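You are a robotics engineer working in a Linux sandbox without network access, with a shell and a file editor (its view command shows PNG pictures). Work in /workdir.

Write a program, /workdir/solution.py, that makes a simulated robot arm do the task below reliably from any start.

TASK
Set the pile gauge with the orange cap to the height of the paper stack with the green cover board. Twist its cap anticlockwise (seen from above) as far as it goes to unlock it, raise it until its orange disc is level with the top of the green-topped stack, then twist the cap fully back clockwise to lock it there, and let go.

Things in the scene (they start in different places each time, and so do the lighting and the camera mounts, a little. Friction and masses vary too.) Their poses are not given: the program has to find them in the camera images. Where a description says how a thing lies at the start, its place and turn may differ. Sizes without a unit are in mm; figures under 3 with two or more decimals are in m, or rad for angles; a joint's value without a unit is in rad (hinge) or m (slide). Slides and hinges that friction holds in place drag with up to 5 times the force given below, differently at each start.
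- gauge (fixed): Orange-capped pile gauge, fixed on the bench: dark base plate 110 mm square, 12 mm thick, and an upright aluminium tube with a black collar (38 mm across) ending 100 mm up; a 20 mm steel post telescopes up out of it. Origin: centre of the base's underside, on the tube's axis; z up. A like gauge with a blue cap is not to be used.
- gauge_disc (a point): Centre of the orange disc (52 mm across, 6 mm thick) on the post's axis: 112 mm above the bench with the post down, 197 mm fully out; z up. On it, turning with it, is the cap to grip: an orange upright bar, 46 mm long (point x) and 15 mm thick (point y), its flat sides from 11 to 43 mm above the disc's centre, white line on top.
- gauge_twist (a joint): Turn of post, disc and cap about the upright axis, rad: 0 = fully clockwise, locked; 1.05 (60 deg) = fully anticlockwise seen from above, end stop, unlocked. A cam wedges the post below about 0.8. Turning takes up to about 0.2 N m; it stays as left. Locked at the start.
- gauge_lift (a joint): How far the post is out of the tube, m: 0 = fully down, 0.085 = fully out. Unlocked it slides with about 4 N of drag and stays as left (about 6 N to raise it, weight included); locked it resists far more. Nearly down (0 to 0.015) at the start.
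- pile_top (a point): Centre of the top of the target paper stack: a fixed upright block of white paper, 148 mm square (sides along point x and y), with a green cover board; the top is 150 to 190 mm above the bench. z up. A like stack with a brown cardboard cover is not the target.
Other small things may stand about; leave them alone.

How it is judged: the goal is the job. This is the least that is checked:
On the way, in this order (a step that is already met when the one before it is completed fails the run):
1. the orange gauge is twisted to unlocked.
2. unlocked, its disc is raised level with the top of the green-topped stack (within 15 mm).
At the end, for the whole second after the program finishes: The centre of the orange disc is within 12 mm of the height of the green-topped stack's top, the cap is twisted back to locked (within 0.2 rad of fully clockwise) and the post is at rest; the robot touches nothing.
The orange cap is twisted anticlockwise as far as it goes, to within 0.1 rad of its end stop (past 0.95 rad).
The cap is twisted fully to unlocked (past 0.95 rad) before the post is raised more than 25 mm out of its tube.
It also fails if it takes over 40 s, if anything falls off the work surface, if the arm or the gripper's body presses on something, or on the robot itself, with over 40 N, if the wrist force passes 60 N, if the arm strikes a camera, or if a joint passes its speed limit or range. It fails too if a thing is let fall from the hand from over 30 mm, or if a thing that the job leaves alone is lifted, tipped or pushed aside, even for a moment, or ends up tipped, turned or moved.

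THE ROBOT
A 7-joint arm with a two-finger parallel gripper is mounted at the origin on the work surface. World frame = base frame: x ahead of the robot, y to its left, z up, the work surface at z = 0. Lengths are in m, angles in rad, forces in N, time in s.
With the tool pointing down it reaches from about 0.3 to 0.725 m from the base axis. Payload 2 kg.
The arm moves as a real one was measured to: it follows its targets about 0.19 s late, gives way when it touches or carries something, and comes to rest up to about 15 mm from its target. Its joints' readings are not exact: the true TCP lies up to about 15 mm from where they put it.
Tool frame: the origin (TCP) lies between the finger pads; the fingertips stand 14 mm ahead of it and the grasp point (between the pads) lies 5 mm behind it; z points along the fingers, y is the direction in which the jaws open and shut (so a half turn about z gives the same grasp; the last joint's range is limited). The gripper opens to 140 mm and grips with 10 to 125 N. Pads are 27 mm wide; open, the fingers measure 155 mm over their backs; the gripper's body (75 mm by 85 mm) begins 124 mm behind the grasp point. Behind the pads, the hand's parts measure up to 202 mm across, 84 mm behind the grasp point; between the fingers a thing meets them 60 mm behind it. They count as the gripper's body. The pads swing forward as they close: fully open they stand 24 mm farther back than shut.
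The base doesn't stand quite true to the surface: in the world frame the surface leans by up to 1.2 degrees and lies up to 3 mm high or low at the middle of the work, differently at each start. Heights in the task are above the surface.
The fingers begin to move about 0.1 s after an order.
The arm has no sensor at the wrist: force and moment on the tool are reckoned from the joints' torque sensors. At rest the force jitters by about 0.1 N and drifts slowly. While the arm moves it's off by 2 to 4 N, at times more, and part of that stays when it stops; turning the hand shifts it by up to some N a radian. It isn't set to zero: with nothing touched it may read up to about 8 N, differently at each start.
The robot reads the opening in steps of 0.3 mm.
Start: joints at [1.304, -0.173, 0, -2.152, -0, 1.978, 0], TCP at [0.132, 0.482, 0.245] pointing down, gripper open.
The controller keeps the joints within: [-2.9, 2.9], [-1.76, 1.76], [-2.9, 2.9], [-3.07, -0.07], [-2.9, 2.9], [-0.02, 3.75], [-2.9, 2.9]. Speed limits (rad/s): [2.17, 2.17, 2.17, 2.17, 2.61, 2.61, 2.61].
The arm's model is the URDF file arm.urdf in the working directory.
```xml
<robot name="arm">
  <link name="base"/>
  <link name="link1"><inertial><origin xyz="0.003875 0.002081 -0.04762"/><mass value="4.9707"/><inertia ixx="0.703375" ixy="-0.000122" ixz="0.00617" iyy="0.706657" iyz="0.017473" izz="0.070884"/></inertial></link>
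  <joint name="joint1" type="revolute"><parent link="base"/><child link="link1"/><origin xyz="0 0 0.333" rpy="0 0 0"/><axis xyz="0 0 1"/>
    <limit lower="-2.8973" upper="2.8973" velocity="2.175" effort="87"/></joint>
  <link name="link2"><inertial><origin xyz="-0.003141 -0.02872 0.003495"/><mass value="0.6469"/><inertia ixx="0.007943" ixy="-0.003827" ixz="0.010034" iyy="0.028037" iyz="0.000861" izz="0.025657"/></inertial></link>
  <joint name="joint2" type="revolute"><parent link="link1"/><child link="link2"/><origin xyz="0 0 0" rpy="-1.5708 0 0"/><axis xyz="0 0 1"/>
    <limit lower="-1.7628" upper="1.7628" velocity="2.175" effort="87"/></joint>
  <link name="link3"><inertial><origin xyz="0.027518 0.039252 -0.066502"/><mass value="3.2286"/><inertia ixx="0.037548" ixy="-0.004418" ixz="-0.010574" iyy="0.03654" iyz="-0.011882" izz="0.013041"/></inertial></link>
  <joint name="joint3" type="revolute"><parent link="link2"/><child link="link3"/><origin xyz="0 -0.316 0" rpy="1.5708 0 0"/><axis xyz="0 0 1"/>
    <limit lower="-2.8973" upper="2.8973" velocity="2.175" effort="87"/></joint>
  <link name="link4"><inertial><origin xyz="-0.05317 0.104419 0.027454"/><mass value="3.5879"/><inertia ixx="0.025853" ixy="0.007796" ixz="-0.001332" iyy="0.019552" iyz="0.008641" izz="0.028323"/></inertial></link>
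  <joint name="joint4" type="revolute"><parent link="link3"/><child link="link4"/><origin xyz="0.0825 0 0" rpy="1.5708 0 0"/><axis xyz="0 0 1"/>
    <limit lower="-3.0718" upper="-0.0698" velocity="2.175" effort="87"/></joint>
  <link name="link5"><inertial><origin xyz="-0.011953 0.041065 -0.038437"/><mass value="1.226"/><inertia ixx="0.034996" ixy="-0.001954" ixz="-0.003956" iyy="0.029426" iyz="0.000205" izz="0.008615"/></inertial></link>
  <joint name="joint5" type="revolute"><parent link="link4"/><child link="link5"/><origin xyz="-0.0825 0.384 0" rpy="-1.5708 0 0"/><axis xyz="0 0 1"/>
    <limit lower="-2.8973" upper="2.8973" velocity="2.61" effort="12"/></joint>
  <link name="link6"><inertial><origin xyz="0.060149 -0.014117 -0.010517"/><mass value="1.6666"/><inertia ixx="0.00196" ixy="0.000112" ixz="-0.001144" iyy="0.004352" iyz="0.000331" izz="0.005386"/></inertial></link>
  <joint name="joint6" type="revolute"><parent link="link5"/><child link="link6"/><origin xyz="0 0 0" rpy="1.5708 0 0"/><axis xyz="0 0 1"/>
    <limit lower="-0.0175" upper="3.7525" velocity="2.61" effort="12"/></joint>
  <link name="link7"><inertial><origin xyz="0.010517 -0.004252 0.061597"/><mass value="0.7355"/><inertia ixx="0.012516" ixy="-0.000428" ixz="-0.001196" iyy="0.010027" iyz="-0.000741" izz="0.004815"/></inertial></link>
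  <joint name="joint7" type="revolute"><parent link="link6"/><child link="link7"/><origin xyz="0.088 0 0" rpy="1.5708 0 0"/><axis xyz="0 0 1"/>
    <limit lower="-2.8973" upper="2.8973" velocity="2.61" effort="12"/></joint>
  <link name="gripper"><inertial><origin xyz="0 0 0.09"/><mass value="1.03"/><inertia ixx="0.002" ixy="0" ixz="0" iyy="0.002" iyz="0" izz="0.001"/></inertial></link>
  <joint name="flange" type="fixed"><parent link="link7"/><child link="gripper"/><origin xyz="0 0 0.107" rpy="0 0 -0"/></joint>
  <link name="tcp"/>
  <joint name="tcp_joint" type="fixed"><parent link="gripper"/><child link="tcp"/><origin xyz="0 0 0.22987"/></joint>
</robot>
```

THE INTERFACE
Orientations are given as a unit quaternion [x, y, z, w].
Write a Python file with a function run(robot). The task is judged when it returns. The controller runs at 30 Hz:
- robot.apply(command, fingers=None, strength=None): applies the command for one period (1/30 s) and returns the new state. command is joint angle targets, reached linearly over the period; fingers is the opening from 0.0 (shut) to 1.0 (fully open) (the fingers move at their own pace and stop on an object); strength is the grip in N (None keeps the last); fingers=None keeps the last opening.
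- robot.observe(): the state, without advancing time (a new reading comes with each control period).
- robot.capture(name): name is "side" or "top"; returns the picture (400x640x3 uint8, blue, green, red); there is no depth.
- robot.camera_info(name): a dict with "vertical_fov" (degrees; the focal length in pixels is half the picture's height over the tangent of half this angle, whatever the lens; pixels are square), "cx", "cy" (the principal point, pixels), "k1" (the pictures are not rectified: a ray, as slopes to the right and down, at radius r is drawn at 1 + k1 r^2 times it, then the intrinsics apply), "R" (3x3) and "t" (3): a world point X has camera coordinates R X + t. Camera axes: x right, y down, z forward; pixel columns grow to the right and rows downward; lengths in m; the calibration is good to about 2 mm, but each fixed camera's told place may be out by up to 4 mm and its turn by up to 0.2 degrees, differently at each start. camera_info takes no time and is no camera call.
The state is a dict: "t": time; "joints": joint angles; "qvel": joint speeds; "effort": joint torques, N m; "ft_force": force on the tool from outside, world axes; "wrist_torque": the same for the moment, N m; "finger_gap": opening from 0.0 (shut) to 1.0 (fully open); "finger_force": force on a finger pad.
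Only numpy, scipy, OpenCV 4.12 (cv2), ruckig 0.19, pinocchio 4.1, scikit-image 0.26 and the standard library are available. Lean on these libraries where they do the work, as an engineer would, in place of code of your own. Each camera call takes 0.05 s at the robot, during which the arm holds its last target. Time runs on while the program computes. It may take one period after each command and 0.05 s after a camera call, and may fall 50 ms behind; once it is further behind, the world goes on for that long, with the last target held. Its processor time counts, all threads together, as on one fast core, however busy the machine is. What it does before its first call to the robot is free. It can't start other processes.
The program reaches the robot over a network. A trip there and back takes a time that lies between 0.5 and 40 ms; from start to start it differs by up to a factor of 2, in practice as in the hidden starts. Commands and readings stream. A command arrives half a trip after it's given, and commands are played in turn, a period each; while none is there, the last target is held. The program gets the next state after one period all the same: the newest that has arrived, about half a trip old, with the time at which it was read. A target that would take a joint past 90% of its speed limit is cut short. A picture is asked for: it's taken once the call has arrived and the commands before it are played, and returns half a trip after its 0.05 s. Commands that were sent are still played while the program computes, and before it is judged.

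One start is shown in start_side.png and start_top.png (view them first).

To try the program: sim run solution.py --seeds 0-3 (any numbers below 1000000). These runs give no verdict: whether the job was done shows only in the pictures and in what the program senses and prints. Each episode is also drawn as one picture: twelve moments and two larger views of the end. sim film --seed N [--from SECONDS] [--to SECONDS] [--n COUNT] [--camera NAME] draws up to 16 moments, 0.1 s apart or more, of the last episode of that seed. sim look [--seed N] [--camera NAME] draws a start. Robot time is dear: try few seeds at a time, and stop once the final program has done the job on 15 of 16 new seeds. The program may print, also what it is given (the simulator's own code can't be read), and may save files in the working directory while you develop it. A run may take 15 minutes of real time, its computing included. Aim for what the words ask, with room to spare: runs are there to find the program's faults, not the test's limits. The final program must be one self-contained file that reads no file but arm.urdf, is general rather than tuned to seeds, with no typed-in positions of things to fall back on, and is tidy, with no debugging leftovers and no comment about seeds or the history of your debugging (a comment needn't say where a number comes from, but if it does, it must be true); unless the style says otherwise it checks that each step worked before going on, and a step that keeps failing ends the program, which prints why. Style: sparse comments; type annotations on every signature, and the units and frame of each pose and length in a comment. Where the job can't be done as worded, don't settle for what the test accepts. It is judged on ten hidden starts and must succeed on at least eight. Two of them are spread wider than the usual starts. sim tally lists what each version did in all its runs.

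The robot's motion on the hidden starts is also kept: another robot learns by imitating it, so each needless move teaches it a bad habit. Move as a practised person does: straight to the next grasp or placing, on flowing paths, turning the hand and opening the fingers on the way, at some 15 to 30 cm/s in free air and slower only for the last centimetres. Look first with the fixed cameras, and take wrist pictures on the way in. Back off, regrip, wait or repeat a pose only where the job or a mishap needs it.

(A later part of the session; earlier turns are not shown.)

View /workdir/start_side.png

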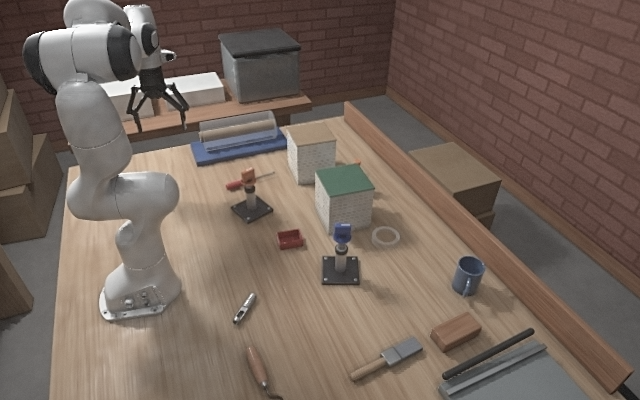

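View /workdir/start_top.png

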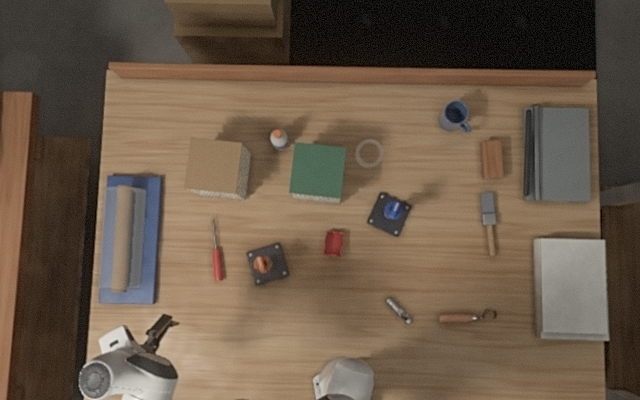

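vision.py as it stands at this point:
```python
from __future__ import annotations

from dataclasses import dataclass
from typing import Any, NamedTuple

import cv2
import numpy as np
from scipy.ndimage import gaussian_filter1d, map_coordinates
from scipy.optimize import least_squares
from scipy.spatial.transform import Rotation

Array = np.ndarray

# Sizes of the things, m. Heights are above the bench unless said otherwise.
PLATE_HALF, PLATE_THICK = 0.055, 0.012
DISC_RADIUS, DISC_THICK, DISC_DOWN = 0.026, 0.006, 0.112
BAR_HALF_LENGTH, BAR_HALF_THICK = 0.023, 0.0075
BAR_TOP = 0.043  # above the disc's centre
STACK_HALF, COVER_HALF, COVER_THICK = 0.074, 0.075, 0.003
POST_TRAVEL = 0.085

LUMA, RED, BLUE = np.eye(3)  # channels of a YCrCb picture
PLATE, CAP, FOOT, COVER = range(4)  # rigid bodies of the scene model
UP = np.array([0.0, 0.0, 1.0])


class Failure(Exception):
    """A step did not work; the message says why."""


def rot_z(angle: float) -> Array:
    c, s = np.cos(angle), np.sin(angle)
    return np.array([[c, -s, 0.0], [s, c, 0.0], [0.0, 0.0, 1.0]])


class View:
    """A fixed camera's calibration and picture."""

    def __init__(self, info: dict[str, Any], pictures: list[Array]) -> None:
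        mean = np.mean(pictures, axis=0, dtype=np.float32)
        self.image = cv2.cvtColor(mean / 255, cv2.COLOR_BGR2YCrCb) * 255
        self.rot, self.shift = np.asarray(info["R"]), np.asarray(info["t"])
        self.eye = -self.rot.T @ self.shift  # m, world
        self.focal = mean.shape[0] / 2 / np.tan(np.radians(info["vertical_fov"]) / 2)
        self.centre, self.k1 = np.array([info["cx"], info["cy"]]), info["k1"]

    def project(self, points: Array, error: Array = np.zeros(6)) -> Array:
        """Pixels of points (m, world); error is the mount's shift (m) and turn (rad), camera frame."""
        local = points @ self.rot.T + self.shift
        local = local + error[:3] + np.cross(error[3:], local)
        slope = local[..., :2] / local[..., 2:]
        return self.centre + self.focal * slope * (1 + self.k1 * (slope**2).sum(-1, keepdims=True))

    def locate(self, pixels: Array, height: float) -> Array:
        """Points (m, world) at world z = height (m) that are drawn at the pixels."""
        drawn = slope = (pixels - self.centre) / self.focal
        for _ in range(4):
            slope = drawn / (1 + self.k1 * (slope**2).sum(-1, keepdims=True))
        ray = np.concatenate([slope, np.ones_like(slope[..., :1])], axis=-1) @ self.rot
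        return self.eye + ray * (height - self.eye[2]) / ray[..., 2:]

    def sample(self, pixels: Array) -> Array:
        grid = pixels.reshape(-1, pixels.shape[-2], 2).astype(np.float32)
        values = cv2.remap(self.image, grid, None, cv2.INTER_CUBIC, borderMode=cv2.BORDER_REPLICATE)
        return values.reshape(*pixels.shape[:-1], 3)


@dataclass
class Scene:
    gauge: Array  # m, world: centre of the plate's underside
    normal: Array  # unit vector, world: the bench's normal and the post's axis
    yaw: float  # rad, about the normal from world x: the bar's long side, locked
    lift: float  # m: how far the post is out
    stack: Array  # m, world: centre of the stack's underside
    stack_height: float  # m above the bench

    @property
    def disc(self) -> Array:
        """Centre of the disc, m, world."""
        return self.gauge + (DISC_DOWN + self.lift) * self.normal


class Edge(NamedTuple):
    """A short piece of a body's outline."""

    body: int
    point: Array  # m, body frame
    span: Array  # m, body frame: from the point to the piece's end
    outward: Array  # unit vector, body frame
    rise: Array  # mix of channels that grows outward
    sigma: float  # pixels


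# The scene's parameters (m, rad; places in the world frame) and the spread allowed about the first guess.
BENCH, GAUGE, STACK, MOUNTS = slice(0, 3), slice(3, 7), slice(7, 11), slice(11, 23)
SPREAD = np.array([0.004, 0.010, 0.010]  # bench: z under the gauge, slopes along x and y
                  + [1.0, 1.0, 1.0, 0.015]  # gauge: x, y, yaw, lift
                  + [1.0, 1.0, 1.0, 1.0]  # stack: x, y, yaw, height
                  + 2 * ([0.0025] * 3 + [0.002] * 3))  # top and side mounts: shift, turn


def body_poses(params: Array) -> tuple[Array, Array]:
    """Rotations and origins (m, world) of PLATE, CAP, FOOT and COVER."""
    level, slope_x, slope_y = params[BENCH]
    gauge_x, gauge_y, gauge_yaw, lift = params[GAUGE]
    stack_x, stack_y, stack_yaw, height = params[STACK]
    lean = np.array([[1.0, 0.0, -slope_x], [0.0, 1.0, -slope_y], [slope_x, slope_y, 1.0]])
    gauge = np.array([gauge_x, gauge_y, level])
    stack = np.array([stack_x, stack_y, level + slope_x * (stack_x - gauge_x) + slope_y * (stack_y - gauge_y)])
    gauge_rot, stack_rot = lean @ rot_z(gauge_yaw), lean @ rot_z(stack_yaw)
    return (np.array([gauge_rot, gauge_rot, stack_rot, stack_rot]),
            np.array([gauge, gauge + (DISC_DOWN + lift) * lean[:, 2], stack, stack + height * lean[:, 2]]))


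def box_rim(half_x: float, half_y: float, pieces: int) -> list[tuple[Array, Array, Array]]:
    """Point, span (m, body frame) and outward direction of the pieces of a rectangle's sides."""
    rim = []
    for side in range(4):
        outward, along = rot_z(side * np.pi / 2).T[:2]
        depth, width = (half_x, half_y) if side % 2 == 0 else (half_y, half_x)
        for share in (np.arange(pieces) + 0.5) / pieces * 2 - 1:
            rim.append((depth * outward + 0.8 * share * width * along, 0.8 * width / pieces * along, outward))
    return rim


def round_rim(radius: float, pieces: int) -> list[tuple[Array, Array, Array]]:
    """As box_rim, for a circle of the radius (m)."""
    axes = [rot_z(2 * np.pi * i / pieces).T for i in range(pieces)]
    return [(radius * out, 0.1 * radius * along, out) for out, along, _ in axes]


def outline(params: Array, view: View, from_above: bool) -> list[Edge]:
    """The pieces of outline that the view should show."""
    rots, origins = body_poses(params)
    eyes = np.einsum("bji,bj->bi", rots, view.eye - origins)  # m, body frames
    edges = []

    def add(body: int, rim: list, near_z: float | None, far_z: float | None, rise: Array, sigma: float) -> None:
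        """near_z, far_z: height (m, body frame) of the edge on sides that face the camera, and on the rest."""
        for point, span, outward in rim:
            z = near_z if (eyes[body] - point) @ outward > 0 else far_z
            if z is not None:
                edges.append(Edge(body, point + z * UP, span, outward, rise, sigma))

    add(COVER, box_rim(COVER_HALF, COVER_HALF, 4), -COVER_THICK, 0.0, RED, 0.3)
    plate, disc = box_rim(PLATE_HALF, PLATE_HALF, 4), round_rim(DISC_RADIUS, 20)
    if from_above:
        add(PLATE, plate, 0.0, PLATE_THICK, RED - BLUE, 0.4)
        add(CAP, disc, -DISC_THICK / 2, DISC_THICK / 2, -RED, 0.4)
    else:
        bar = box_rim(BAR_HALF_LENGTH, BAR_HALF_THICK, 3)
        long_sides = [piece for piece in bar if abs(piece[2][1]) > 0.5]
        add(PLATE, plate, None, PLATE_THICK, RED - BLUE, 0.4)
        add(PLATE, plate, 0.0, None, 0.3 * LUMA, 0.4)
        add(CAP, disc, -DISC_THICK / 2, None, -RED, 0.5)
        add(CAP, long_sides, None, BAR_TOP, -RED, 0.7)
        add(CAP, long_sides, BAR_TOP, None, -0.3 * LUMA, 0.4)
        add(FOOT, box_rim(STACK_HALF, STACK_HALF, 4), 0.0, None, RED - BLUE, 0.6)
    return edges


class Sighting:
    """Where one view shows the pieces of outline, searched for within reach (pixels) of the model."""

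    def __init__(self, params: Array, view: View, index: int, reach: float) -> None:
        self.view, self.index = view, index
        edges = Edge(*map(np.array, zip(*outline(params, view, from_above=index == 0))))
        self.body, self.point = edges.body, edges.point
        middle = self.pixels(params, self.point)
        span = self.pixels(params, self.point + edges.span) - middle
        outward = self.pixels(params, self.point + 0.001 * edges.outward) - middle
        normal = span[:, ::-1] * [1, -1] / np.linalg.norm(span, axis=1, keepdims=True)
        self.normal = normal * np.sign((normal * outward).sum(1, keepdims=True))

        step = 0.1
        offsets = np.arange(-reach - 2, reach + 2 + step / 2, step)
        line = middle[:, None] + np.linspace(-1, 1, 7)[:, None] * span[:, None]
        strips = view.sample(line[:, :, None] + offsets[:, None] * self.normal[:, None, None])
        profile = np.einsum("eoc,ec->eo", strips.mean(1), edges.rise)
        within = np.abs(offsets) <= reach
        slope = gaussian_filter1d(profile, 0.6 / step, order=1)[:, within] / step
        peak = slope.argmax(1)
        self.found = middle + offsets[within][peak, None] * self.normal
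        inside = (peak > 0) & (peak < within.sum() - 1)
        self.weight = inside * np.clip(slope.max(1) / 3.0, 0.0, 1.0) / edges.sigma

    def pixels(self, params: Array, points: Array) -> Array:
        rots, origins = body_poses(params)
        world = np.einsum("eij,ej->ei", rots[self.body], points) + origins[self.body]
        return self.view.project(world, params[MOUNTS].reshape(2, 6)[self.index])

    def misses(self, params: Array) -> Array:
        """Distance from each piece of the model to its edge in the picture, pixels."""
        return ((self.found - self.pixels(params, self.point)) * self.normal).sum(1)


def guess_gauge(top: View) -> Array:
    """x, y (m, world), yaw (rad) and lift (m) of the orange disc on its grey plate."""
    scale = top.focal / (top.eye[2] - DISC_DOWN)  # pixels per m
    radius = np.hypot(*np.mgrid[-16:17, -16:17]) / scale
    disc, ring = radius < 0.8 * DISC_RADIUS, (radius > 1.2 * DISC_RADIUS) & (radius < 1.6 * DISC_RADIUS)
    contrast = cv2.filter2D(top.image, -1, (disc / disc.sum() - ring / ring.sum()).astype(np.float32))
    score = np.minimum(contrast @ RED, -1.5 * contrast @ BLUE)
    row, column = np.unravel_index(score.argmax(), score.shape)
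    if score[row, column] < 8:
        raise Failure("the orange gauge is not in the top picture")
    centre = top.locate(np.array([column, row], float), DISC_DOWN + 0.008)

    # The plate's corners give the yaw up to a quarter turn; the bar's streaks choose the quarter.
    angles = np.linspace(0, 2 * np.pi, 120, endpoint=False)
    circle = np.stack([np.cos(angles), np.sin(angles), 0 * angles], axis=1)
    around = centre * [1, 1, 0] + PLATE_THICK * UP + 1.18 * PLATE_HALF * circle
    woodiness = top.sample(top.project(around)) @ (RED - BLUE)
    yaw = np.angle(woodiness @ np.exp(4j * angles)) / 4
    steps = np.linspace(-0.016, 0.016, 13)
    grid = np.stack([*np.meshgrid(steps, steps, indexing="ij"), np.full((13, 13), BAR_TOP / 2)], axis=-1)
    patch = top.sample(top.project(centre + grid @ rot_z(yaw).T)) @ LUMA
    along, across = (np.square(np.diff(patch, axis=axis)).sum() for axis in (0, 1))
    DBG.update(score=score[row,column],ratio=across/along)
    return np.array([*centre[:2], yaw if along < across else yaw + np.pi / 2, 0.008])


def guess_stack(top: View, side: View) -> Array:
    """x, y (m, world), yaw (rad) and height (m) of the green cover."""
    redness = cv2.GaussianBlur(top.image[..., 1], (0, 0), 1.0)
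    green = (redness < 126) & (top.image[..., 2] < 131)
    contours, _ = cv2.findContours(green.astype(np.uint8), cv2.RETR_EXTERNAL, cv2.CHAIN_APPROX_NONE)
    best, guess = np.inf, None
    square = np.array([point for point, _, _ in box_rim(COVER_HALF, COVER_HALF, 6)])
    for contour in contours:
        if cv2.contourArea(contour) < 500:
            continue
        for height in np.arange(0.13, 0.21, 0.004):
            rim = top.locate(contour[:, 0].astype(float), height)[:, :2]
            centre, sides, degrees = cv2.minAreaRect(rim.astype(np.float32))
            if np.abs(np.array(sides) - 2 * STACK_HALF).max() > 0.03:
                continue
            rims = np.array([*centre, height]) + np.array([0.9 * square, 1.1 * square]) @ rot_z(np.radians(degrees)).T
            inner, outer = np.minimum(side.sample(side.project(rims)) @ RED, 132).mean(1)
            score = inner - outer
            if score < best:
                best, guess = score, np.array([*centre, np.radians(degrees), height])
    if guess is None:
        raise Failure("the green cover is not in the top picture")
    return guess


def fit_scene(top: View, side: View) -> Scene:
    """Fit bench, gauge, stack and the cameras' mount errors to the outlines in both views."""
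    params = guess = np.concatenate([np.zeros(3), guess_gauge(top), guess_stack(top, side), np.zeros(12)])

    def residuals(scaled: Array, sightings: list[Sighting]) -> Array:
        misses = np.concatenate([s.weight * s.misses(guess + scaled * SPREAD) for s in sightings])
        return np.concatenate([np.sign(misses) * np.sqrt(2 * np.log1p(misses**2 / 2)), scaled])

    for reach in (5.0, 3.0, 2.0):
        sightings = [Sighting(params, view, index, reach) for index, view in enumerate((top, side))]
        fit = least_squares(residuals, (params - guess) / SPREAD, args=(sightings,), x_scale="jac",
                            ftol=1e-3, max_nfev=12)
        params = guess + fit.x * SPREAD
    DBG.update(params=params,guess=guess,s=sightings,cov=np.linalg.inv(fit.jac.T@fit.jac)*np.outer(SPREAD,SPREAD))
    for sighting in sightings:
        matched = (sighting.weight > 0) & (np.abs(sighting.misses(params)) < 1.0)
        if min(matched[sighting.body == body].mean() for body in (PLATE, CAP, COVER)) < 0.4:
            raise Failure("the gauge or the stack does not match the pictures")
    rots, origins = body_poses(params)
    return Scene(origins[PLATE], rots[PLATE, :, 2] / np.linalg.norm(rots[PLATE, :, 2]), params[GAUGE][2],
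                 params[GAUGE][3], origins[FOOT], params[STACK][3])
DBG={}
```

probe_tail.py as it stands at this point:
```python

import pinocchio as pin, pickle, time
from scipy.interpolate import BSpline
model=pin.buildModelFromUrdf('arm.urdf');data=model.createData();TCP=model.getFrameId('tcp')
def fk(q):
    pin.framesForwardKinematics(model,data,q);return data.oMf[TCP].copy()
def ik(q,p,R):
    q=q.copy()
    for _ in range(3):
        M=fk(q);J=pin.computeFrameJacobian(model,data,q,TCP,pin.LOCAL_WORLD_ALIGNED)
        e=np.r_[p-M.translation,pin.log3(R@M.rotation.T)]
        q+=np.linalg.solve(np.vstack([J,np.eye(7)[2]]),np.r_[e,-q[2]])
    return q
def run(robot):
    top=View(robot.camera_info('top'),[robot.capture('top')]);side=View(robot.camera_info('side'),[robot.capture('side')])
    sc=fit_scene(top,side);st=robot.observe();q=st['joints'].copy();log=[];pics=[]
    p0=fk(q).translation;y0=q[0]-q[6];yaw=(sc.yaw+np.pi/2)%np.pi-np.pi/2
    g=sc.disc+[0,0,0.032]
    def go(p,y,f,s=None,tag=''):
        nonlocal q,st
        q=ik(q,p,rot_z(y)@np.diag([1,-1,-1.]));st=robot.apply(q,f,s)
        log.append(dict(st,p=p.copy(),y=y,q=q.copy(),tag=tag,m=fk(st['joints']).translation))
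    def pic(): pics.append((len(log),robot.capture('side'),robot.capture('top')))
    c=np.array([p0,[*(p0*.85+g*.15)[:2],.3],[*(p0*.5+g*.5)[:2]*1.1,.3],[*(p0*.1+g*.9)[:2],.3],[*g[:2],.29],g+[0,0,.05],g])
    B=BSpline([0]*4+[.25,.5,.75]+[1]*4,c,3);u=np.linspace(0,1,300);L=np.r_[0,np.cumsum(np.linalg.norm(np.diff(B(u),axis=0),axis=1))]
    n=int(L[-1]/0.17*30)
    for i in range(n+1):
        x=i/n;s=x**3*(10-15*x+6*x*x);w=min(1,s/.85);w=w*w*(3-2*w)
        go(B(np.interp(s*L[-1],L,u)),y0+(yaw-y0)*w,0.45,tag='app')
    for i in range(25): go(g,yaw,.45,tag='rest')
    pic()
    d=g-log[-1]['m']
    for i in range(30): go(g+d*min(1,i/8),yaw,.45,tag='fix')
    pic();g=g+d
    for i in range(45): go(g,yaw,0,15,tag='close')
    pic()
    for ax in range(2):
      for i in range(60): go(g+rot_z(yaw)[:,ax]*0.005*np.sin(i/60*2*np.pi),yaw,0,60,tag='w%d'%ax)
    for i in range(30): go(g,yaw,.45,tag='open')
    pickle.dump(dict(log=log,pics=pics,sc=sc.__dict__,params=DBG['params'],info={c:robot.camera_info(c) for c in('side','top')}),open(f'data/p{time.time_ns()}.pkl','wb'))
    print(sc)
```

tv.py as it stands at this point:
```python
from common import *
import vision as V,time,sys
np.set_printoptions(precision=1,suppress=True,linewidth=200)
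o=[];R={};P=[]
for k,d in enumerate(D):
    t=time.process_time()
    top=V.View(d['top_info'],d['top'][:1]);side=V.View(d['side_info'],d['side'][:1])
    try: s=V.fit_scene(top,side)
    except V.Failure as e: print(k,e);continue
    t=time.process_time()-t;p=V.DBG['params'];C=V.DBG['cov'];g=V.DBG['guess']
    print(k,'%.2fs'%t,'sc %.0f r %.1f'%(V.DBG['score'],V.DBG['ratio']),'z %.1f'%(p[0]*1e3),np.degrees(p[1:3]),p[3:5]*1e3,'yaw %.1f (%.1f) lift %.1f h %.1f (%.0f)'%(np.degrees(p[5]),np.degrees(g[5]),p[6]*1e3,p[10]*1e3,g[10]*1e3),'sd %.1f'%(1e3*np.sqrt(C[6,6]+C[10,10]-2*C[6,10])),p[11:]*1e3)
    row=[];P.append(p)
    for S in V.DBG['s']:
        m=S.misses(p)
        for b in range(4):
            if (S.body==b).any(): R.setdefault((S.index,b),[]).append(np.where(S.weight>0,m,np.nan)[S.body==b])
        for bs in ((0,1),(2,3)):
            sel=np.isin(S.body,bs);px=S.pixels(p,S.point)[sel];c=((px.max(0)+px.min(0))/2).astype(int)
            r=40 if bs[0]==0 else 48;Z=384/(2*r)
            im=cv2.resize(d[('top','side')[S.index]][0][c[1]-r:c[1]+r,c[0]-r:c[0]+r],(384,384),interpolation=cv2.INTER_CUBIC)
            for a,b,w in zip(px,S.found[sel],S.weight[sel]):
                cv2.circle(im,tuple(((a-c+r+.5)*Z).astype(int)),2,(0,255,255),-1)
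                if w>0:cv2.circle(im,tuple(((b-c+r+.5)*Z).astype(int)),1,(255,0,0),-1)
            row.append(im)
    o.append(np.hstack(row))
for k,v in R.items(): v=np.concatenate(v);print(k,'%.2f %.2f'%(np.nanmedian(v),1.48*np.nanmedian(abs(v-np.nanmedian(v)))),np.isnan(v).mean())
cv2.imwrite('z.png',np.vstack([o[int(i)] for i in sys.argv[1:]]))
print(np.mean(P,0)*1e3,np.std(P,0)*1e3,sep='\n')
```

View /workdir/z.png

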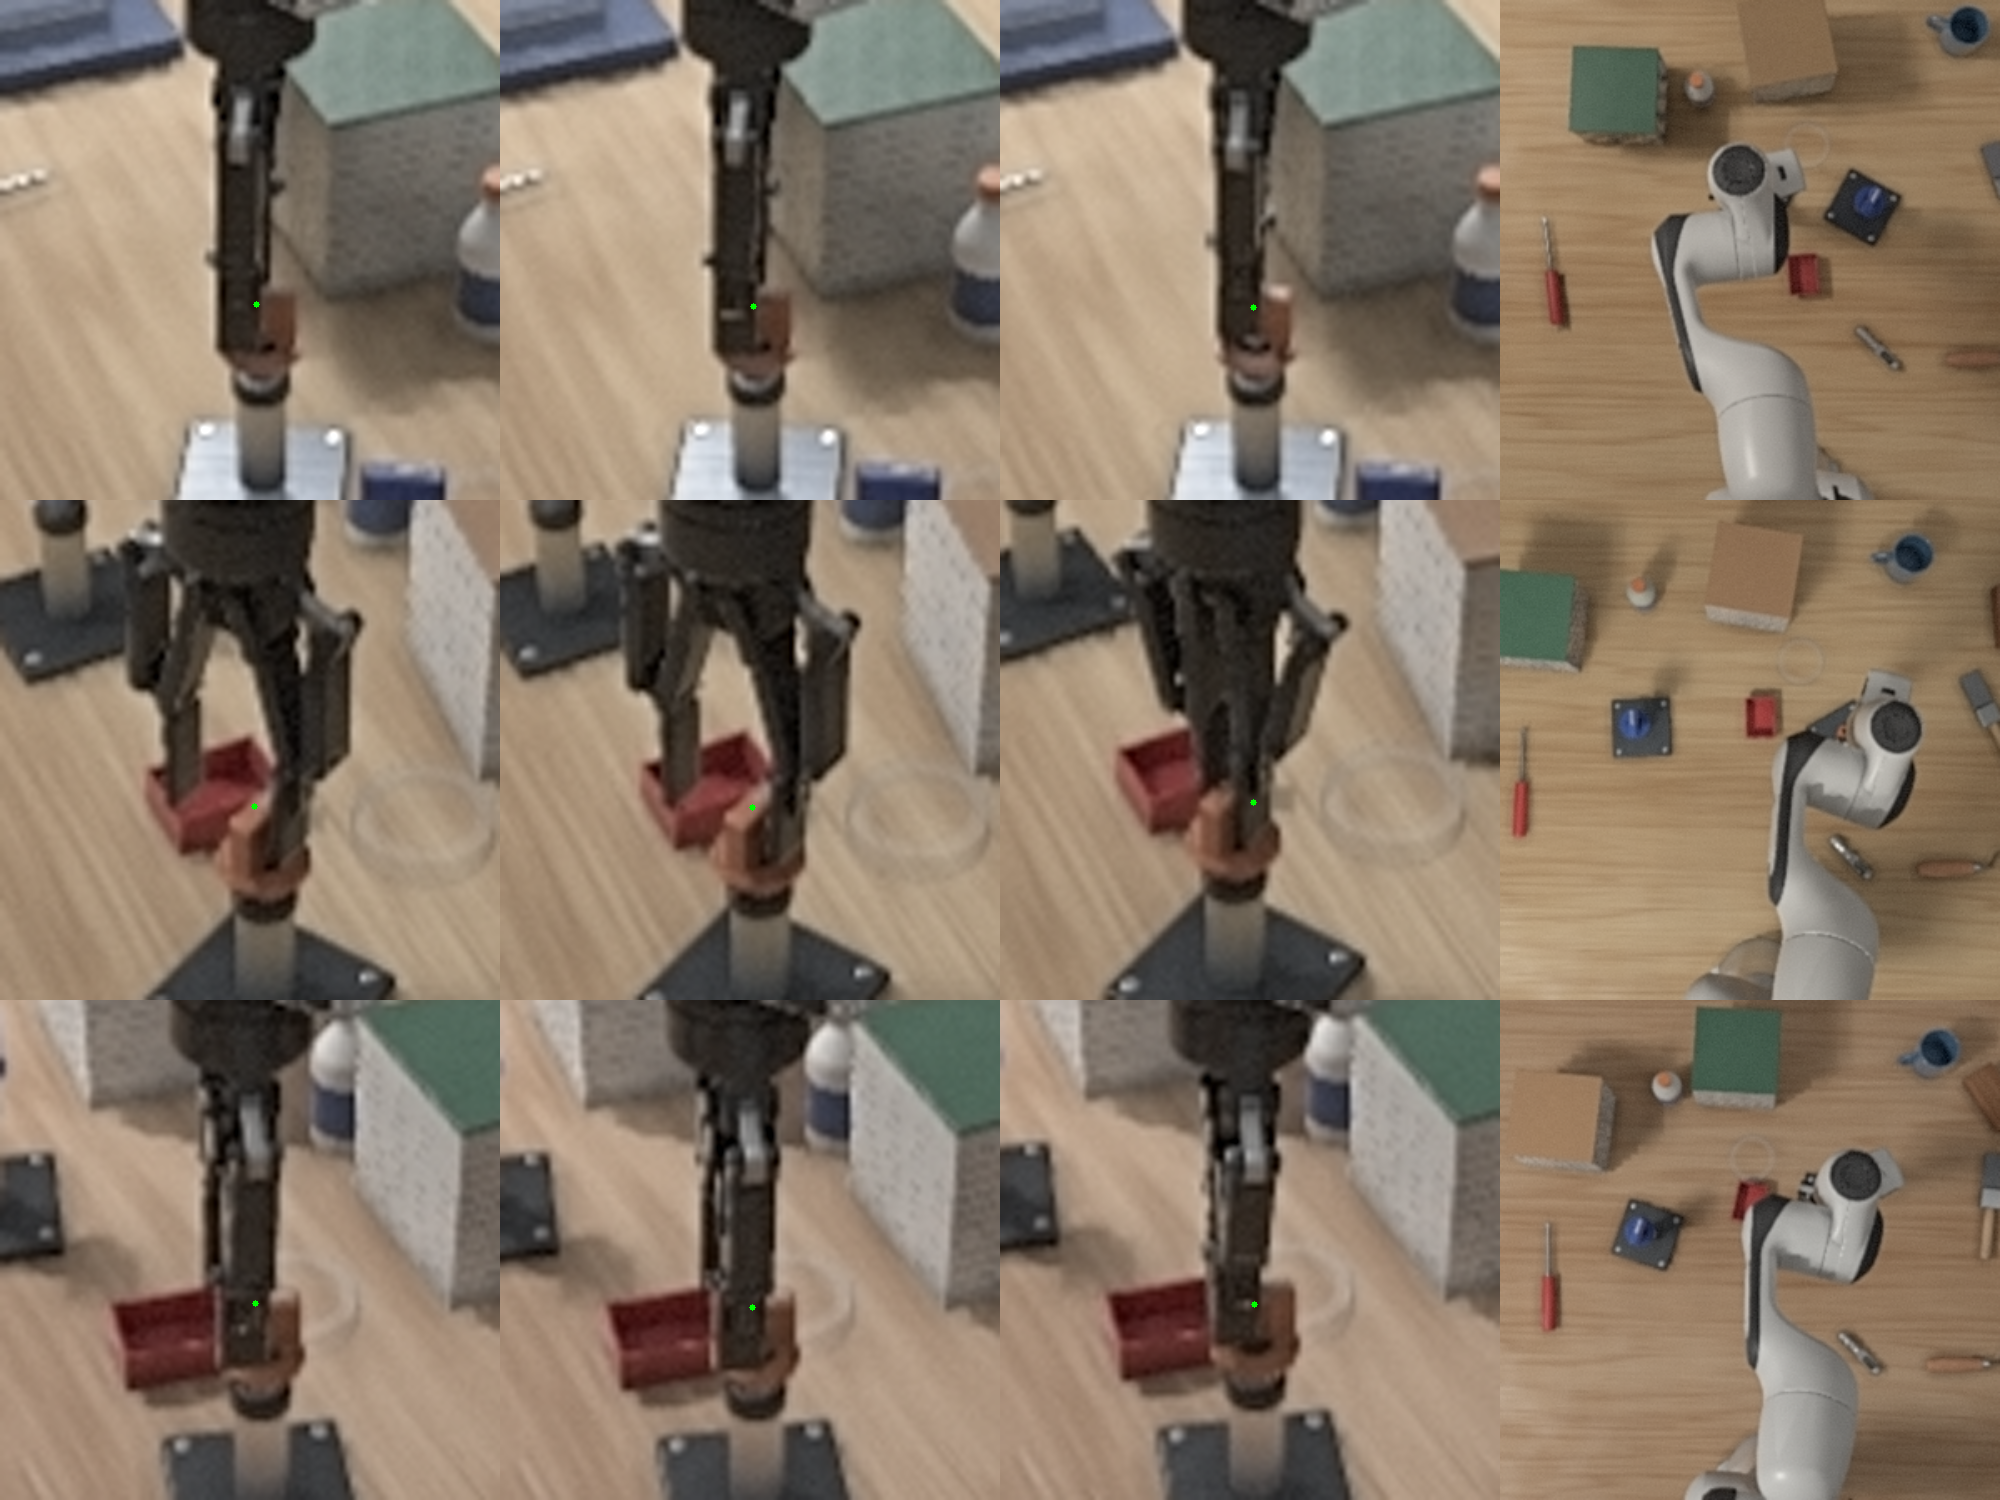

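```bash
cd /workdir; cat > lag.py <<'E'
import pickle,glob,numpy as np
for f in sorted(glob.glob('data/p*.pkl')):
    L=[l for l in pickle.load(open(f,'rb'))['log'] if l['tag'] in('app','rest')]
    p=np.array([l['p'] for l in L]);m=np.array([l['m'] for l in L]);res=[]
    for d in range(5):
        for a in np.arange(.12,.6,.02):
            x=p[0].copy();o=[]
            for i in range(len(p)): x=x+a*(p[max(0,i-d)]-x);o.append(x)
            e=np.array(o)-m;res.append((np.sqrt((e**2).sum(1).mean())*1e3,d,round(a,2)))
    print(sorted(res)[:4])
E
python lag.py
```

```text
[(np.float64(7.313357117889452), 4, np.float64(0.36)), (np.float64(7.36475778602666), 4, np.float64(0.38)), (np.float64(7.386181348442356), 4, np.float64(0.34)), (np.float64(7.50388796840305), 4, np.float64(0.4))]
[(np.float64(7.508882457226403), 4, np.float64(0.3)), (np.float64(7.519775084181037), 4, np.float64(0.32)), (np.float64(7.638428130942458), 3, np.float64(0.24)), (np.float64(7.713003998785875), 4, np.float64(0.34))]
[(np.float64(7.771880370421715), 4, np.float64(0.34)), (np.float64(7.77369823866051), 4, np.float64(0.32)), (np.float64(7.900918462947769), 3, np.float64(0.24)), (np.float64(7.909947056411068), 4, np.float64(0.36))]
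```

```bash
cd /workdir; cat > motion.py <<'E'


def measure_lift(scene: Scene, side: View, near: float) -> float | None:
    """How far the post is out (m), from the disc's near rim, sought around near (m); None if unseen."""
    params = scene.params.copy()
    rots, origins = body_poses(params)
    eye = (side.eye - origins[CAP]) @ rots[CAP]
    rim = np.array([point for point, _, outward in round_rim(DISC_RADIUS, 60)
                    if outward @ eye > 0.6 * np.linalg.norm(eye[:2])]) - DISC_THICK / 2 * UP
    step = 0.0005
    lifts = near + np.arange(-0.025, 0.025, step)
    world = origins[PLATE] + (rim + (DISC_DOWN + lifts)[:, None, None] * UP) @ rots[CAP].T
    redness = (side.sample(side.project(world, params[MOUNTS][6:])) @ RED).mean(1)
    rise = gaussian_filter1d(redness, 0.002 / step, order=1, mode="nearest") / step
    DBG['rise']=rise.max()
    return float(lifts[rise.argmax()]) if rise.max() > 400 else None


def profile(distance: float, speed: float, acceleration: float, slow_over: float = 0.0,
            slow_speed: float = 0.0) -> Array:
    """Distance covered after each period of a rest-to-rest move that slows for its last part (m or rad)."""
    legs = [(distance - slow_over, slow_speed, speed), (distance, 0.0, slow_speed)] if slow_over else [(distance, 0.0, speed)]
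    planner, request, now = Ruckig(1, PERIOD), InputParameter(1), OutputParameter(1)
    request.max_acceleration, request.max_jerk = [acceleration], [6 * acceleration]
    covered = []
    for end, end_speed, limit in legs:
        request.target_position, request.target_velocity, request.max_velocity = [end], [end_speed], [limit]
        result = Result.Working
        while result == Result.Working:
            result = planner.update(request, now)
            now.pass_to_input(request)
            covered.append(now.new_position[0])
    return np.array(covered)


def smoothstep(share: float) -> float:
    share = min(max(share, 0.0), 1.0)
    return share * share * (3 - 2 * share)


class Arm:
    """Drives the downward-pointing tool by poses [x, y, z, yaw]: TCP in m, yaw in rad, world frame.

    The arm is soft, so the shortfall between where the commands should have brought it and where it is
    gets added to the next command.
    """

    def __init__(self, robot: Any) -> None:
        self.model = pin.buildModelFromUrdf("arm.urdf")
        self.data, self.tcp = self.model.createData(), self.model.getFrameId("tcp")
        self.robot, self.state = robot, robot.observe()
        self.joints = np.array(self.state["joints"])
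        self.lean = np.eye(3)  # turns world z onto the bench's normal
        self.pose = self.read_pose(self.joints[0] - self.joints[6])
        self.speed, self.shortfall = np.zeros(4), np.zeros(4)
        self.expected = self.pose.copy()
        self.in_transit = deque([self.pose.copy()] * DELAY_PERIODS)
        self.rest_force = np.array(self.state["ft_force"])

    def read_pose(self, near_yaw: float) -> Array:
        pin.framesForwardKinematics(self.model, self.data, np.asarray(self.state["joints"]))
        tool = self.data.oMf[self.tcp]
        heading = (self.lean @ rot_z(near_yaw)).T @ tool.rotation[:, 0]
        return np.array([*tool.translation, near_yaw + np.arctan2(heading[1], heading[0])])

    def solve(self, pose: Array) -> Array:
        """Joint angles for the pose, with joint 3 kept at zero."""
        rotation = self.lean @ rot_z(pose[3]) @ np.diag([1.0, -1.0, -1.0])
        joints = self.joints.copy()
        for _ in range(3):
            jacobian = pin.computeFrameJacobian(self.model, self.data, joints, self.tcp, pin.LOCAL_WORLD_ALIGNED)
            tool = pin.updateFramePlacement(self.model, self.data, self.tcp)
            error = np.concatenate([pose[:3] - tool.translation, pin.log3(rotation @ tool.rotation.T), [-joints[2]]])
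            joints += np.linalg.solve(np.vstack([jacobian, np.eye(7)[2]]), error)
        if np.any(joints < self.model.lowerPositionLimit + 0.03) or np.any(joints > self.model.upperPositionLimit - 0.03) \
                or np.abs(joints - self.joints).max() > 0.2:
            raise Failure("the gauge is out of the arm's reach")
        return joints

    def step(self, pose: Array, gap: float, grip: float, push: Array = np.ones(4)) -> None:
        """One period toward the pose with the jaws at gap (m), grip in N.

        push is 1 for the coordinates whose shortfall is made up and 0 for those where it is let go.
        """
        command = pose + self.shortfall
        self.joints = self.solve(command)
        self.state = self.robot.apply(self.joints, gap / FULL_GAP, grip)
        last, self.pose = self.pose, self.read_pose(self.pose[3])
        self.speed += 0.5 * ((self.pose - last) / PERIOD - self.speed)
        self.in_transit.append(command)
        self.expected += FOLLOW_RATE * (self.in_transit.popleft() - self.expected)
        self.shortfall += PUSH_RATE * (push * (self.expected - self.pose) - self.shortfall)
        self.shortfall = np.clip(self.shortfall, -MAX_SHORTFALL, MAX_SHORTFALL)
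        LOG.append(dict(self.state,tag=sys._getframe(1).f_code.co_name+'/'+sys._getframe(2).f_code.co_name,ref=pose.copy(),cmd=command,pose=self.pose,short=self.shortfall.copy(),speed=self.speed.copy()))
        if np.linalg.norm(self.force) > MAX_FORCE:
            raise Failure("the hand meets too much force")

    @property
    def force(self) -> Array:
        """Force on the tool, N, world."""
        return self.state["ft_force"] - self.rest_force

    @property
    def gap(self) -> float:
        """Opening of the jaws, m."""
        return self.state["finger_gap"] * FULL_GAP


class Job:
    """The steps of setting the gauge. Poses are as in Arm."""

    def __init__(self, robot: Any) -> None:
        self.robot, self.arm = robot, Arm(robot)
        self.scene = self.survey()
        self.arm.lean = self.scene.lean
        self.goal = self.arm.pose.copy()  # the pose last aimed for

    def view(self, name: str) -> View:
        v= View(self.robot.camera_info(name), self.robot.capture(name))
        PICS.append((len(LOG),name,v.raw))
        return v

    def survey(self) -> Scene:
        for _ in range(TRIES - 1):
            with suppress(Failure):
                return fit_scene(self.view("top"), self.view("side"))
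        return fit_scene(self.view("top"), self.view("side"))

    def approach(self) -> None:
        """One arc over the other things and down around the bar."""
        start = self.arm.pose[:3].copy()
        end = self.scene.disc + GRASP_HEIGHT * self.scene.lean[:, 2]
        # Of the two equal grasps, take the one that keeps the last joint nearer the middle of its range.
        centred = np.arctan2(end[1], end[0]) - UNLOCKED / 2
        yaw = centred + (self.scene.yaw - centred + np.pi / 2) % np.pi - np.pi / 2
        over = np.array([[*(start + share * (end - start))[:2], CRUISE_Z] for share in (0.1, 0.5, 0.9)])
        over[1, :2] *= max(1.0, MIN_RADIUS / np.linalg.norm(over[1, :2]))
        corners = np.vstack([start, over, [*end[:2], CRUISE_Z - 0.01], end + 0.06 * UP, end])
        path = BSpline([0, 0, 0, 0, 0.25, 0.5, 0.75, 1, 1, 1, 1], corners, 3)(np.linspace(0, 1, 400))
        lengths = np.concatenate([[0.0], np.linalg.norm(np.diff(path, axis=0), axis=1).cumsum()])
        start_yaw, start_gap = self.arm.pose[3], self.arm.gap
        for covered in profile(lengths[-1], 0.28, 0.6, slow_over=0.03, slow_speed=0.08):
            ready = smoothstep(covered / (lengths[-1] - 0.08))
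            self.goal = np.array([*(np.interp(covered, lengths, axis) for axis in path.T),
                                  start_yaw + ready * (yaw - start_yaw)])
            self.arm.step(self.goal, start_gap + ready * (OPEN_GAP - start_gap), LIGHT_GRIP)
        for _ in range(15):
            if np.linalg.norm((self.arm.pose - self.goal)[:3]) < 0.006:
                return
            self.arm.step(self.goal, OPEN_GAP, LIGHT_GRIP)

    def hold(self, gap: float, grip: float, push_z: bool = False, push_yaw: bool = False) -> None:
        """One period in contact with the cap, which is left to place the hand sideways."""
        self.goal[:2] += YIELD_RATE * (self.arm.pose - self.goal)[:2]
        self.arm.step(self.goal, gap, grip, np.array([0, 0, push_z, push_yaw]))

    def grasp(self) -> None:
        for gap in OPEN_GAP - profile(OPEN_GAP, 0.15, 2.0):
            self.arm.step(self.goal, gap, LIGHT_GRIP, np.array([0,0,1,0]))
        for _ in range(30):
            self.hold(0.0, FIRM_GRIP)
            if self.arm.state["finger_force"] > 0.7 * FIRM_GRIP:
                break
        self.goal = self.arm.pose.copy()

    def twist(self, sense: int) -> None:
        start = self.arm.pose[3]
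        for turned in profile(UNLOCKED + 0.25, 1.2, 4.0, slow_over=0.3, slow_speed=0.3):
            self.goal[3] = start + sense * turned
            self.hold(0.0, FIRM_GRIP, push_yaw=turned<1.0)
        for i in range(8):self.hold(0.0, FIRM_GRIP)
        self.goal[3] = self.arm.pose[3]
        print('turn',self.arm.pose[3]-start)

    def slide(self, distance: float) -> None:
        start = self.arm.pose[2]
        for covered in profile(abs(distance), 0.08, 0.3):
            self.goal[2] = start + np.sign(distance) * covered
            self.hold(0.0, FIRM_GRIP, push_z=True)
        for _ in range(60):
            if np.sign(distance) * (self.goal[2] - self.arm.pose[2]) < 0.001:
                break
            self.hold(0.0, FIRM_GRIP, push_z=True)

    def release(self) -> None:
        for i in range(6):self.hold(0.0, FIRM_GRIP)
        while self.arm.gap<0.04: self.hold(OPEN_GAP, FIRM_GRIP)
        start=self.goal[2]
        for c in profile(0.06,0.2,0.6):
            self.goal[2]=start+c
            self.arm.step(self.goal,OPEN_GAP,LIGHT_GRIP)
        for i in range(6):self.arm.step(self.goal,OPEN_GAP,LIGHT_GRIP)

LOG=[];PICS=[]
def run(robot: Any) -> None:
    try:
        job = Job(robot);sc=job.scene
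        job.approach()
        job.grasp()
        job.twist(1)
        t=sc.stack_height-DISC_DOWN
        job.slide(t-sc.lift)
        print(sc.lift,t,measure_lift(sc,job.view('side'),t),DBG['rise'])
        job.twist(-1)
        job.release()
        print(measure_lift(sc,job.view('side'),t),DBG['rise'])
    except Failure as failure:
        print(f"Stopped: {failure}.")
    pickle.dump(dict(log=LOG,pics=PICS,params=sc.params,info={c:robot.camera_info(c) for c in('side','top')}),open(f'data/r{time.time_ns()}.pkl','wb'))
E
python - <<'E'
s=open('vision.py').read()
s=s.replace("from dataclasses import dataclass\n","import sys,pickle,time\nfrom collections import deque\nfrom contextlib import suppress\n")
s=s.replace("from scipy.ndimage import gaussian_filter1d, map_coordinates","import pinocchio as pin\nfrom ruckig import InputParameter, OutputParameter, Result, Ruckig\nfrom scipy.interpolate import BSpline\nfrom scipy.ndimage import gaussian_filter1d").replace("from scipy.spatial.transform import Rotation\n","")
s=s.replace("POST_TRAVEL = 0.085\n","""POST_TRAVEL = 0.085
UNLOCKED = 1.05  # rad from locked

PERIOD = 1 / 30  # s
DELAY_PERIODS, FOLLOW_RATE = 2, 0.22  # the arm's lag: a delay, then this share of the way per period
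PUSH_RATE, YIELD_RATE = 0.15, 0.3  # shares per period
MAX_SHORTFALL = np.array([0.025, 0.025, 0.06, 0.2])  # m and rad, world
MAX_FORCE = 45.0  # N
FULL_GAP, OPEN_GAP = 0.14, 0.07  # m between the pads
LIGHT_GRIP, FIRM_GRIP = 15.0, 90.0  # N
GRASP_HEIGHT = 0.033  # m: TCP above the disc's centre
CRUISE_Z = 0.30  # m, world: TCP height that clears a gauge fully out
MIN_RADIUS = 0.45  # m from the base axis, for the middle of the approach
TRIES = 3
""")
s=s.replace("pictures: list[Array]","picture: Array").replace("        mean = np.mean(pictures, axis=0, dtype=np.float32)\n","        self.raw=picture\n").replace("mean / 255","picture.astype(np.float32) / 255").replace("mean.shape","picture.shape")
a=s.index("@dataclass");b=s.index("class Edge")
s=s[:a]+s[b:]
s=s.replace("def box_rim","""class Scene:
    \"\"\"What the first pictures show.\"\"\"

    def __init__(self, params: Array) -> None:
        self.params = params
        rots, origins = body_poses(params)
        self.yaw = params[GAUGE][2]  # rad, about the bench's normal: the locked bar's long side
        self.lift = params[GAUGE][3]  # m: how far the post is out
        self.stack_height = params[STACK][3]  # m above the bench
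        self.disc = origins[CAP]  # m, world
        self.lean = rots[PLATE] @ rot_z(-self.yaw)  # turns world z onto the bench's normal


def box_rim""",1)
s=s.replace("lean = np.array([[1.0, 0.0, -slope_x], [0.0, 1.0, -slope_y], [slope_x, slope_y, 1.0]])","lean = pin.exp3(np.array([slope_y, -slope_x, 0.0]))")
a=s.index("    rots, origins = body_poses(params)\n    return Scene(");b=s.index("DBG={}")
s=s[:a]+"    return Scene(params)\n"+s[b:]
open('vision.py','w').write(s)
E
sed -i "s/d\['top'\]\[:1\]/d['top'][0]/; s/d\['side'\]\[:1\]/d['side'][0]/" tv.py
cat vision.py motion.py > dev.py; sim run dev.py --seeds 1-3
cat > rl.py <<'E'
import pickle,glob,numpy as np,cv2,sys
import vision as V
np.set_printoptions(precision=1,suppress=True,linewidth=200,formatter={'float':'{:6.1f}'.format})
n=int(sys.argv[1]);ev=int(sys.argv[2])
for f in sorted(glob.glob('data/r*.pkl'))[-n:]:
    d=pickle.load(open(f,'rb'));L=d['log'];sc=V.Scene(d['params']);g=[l for l in L if 'approach' in l['tag']][-1]['ref']
    print(f,sc.disc*1e3)
    for i,l in enumerate(L):
        if i%ev==0 and ('approach' not in l['tag'] or l['pose'][2]-g[2]<.08 and np.linalg.norm(l['pose'][:2]-g[:2])<.05):
            print('%-12s'%l['tag'][:12],'%.2f'%l['t'],((l['ref']-g)*1e3)[2:],(l['pose']-g)*1e3,l['short']*1e3,l['ft_force']-L[0]['ft_force'],'Mz %5.2f e7 %5.2f gap %.1f ff %.0f'%(l['wrist_torque'][2],l['effort'][6],l['finger_gap']*140,l['finger_force']))
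E
python rl.py 3 4
```

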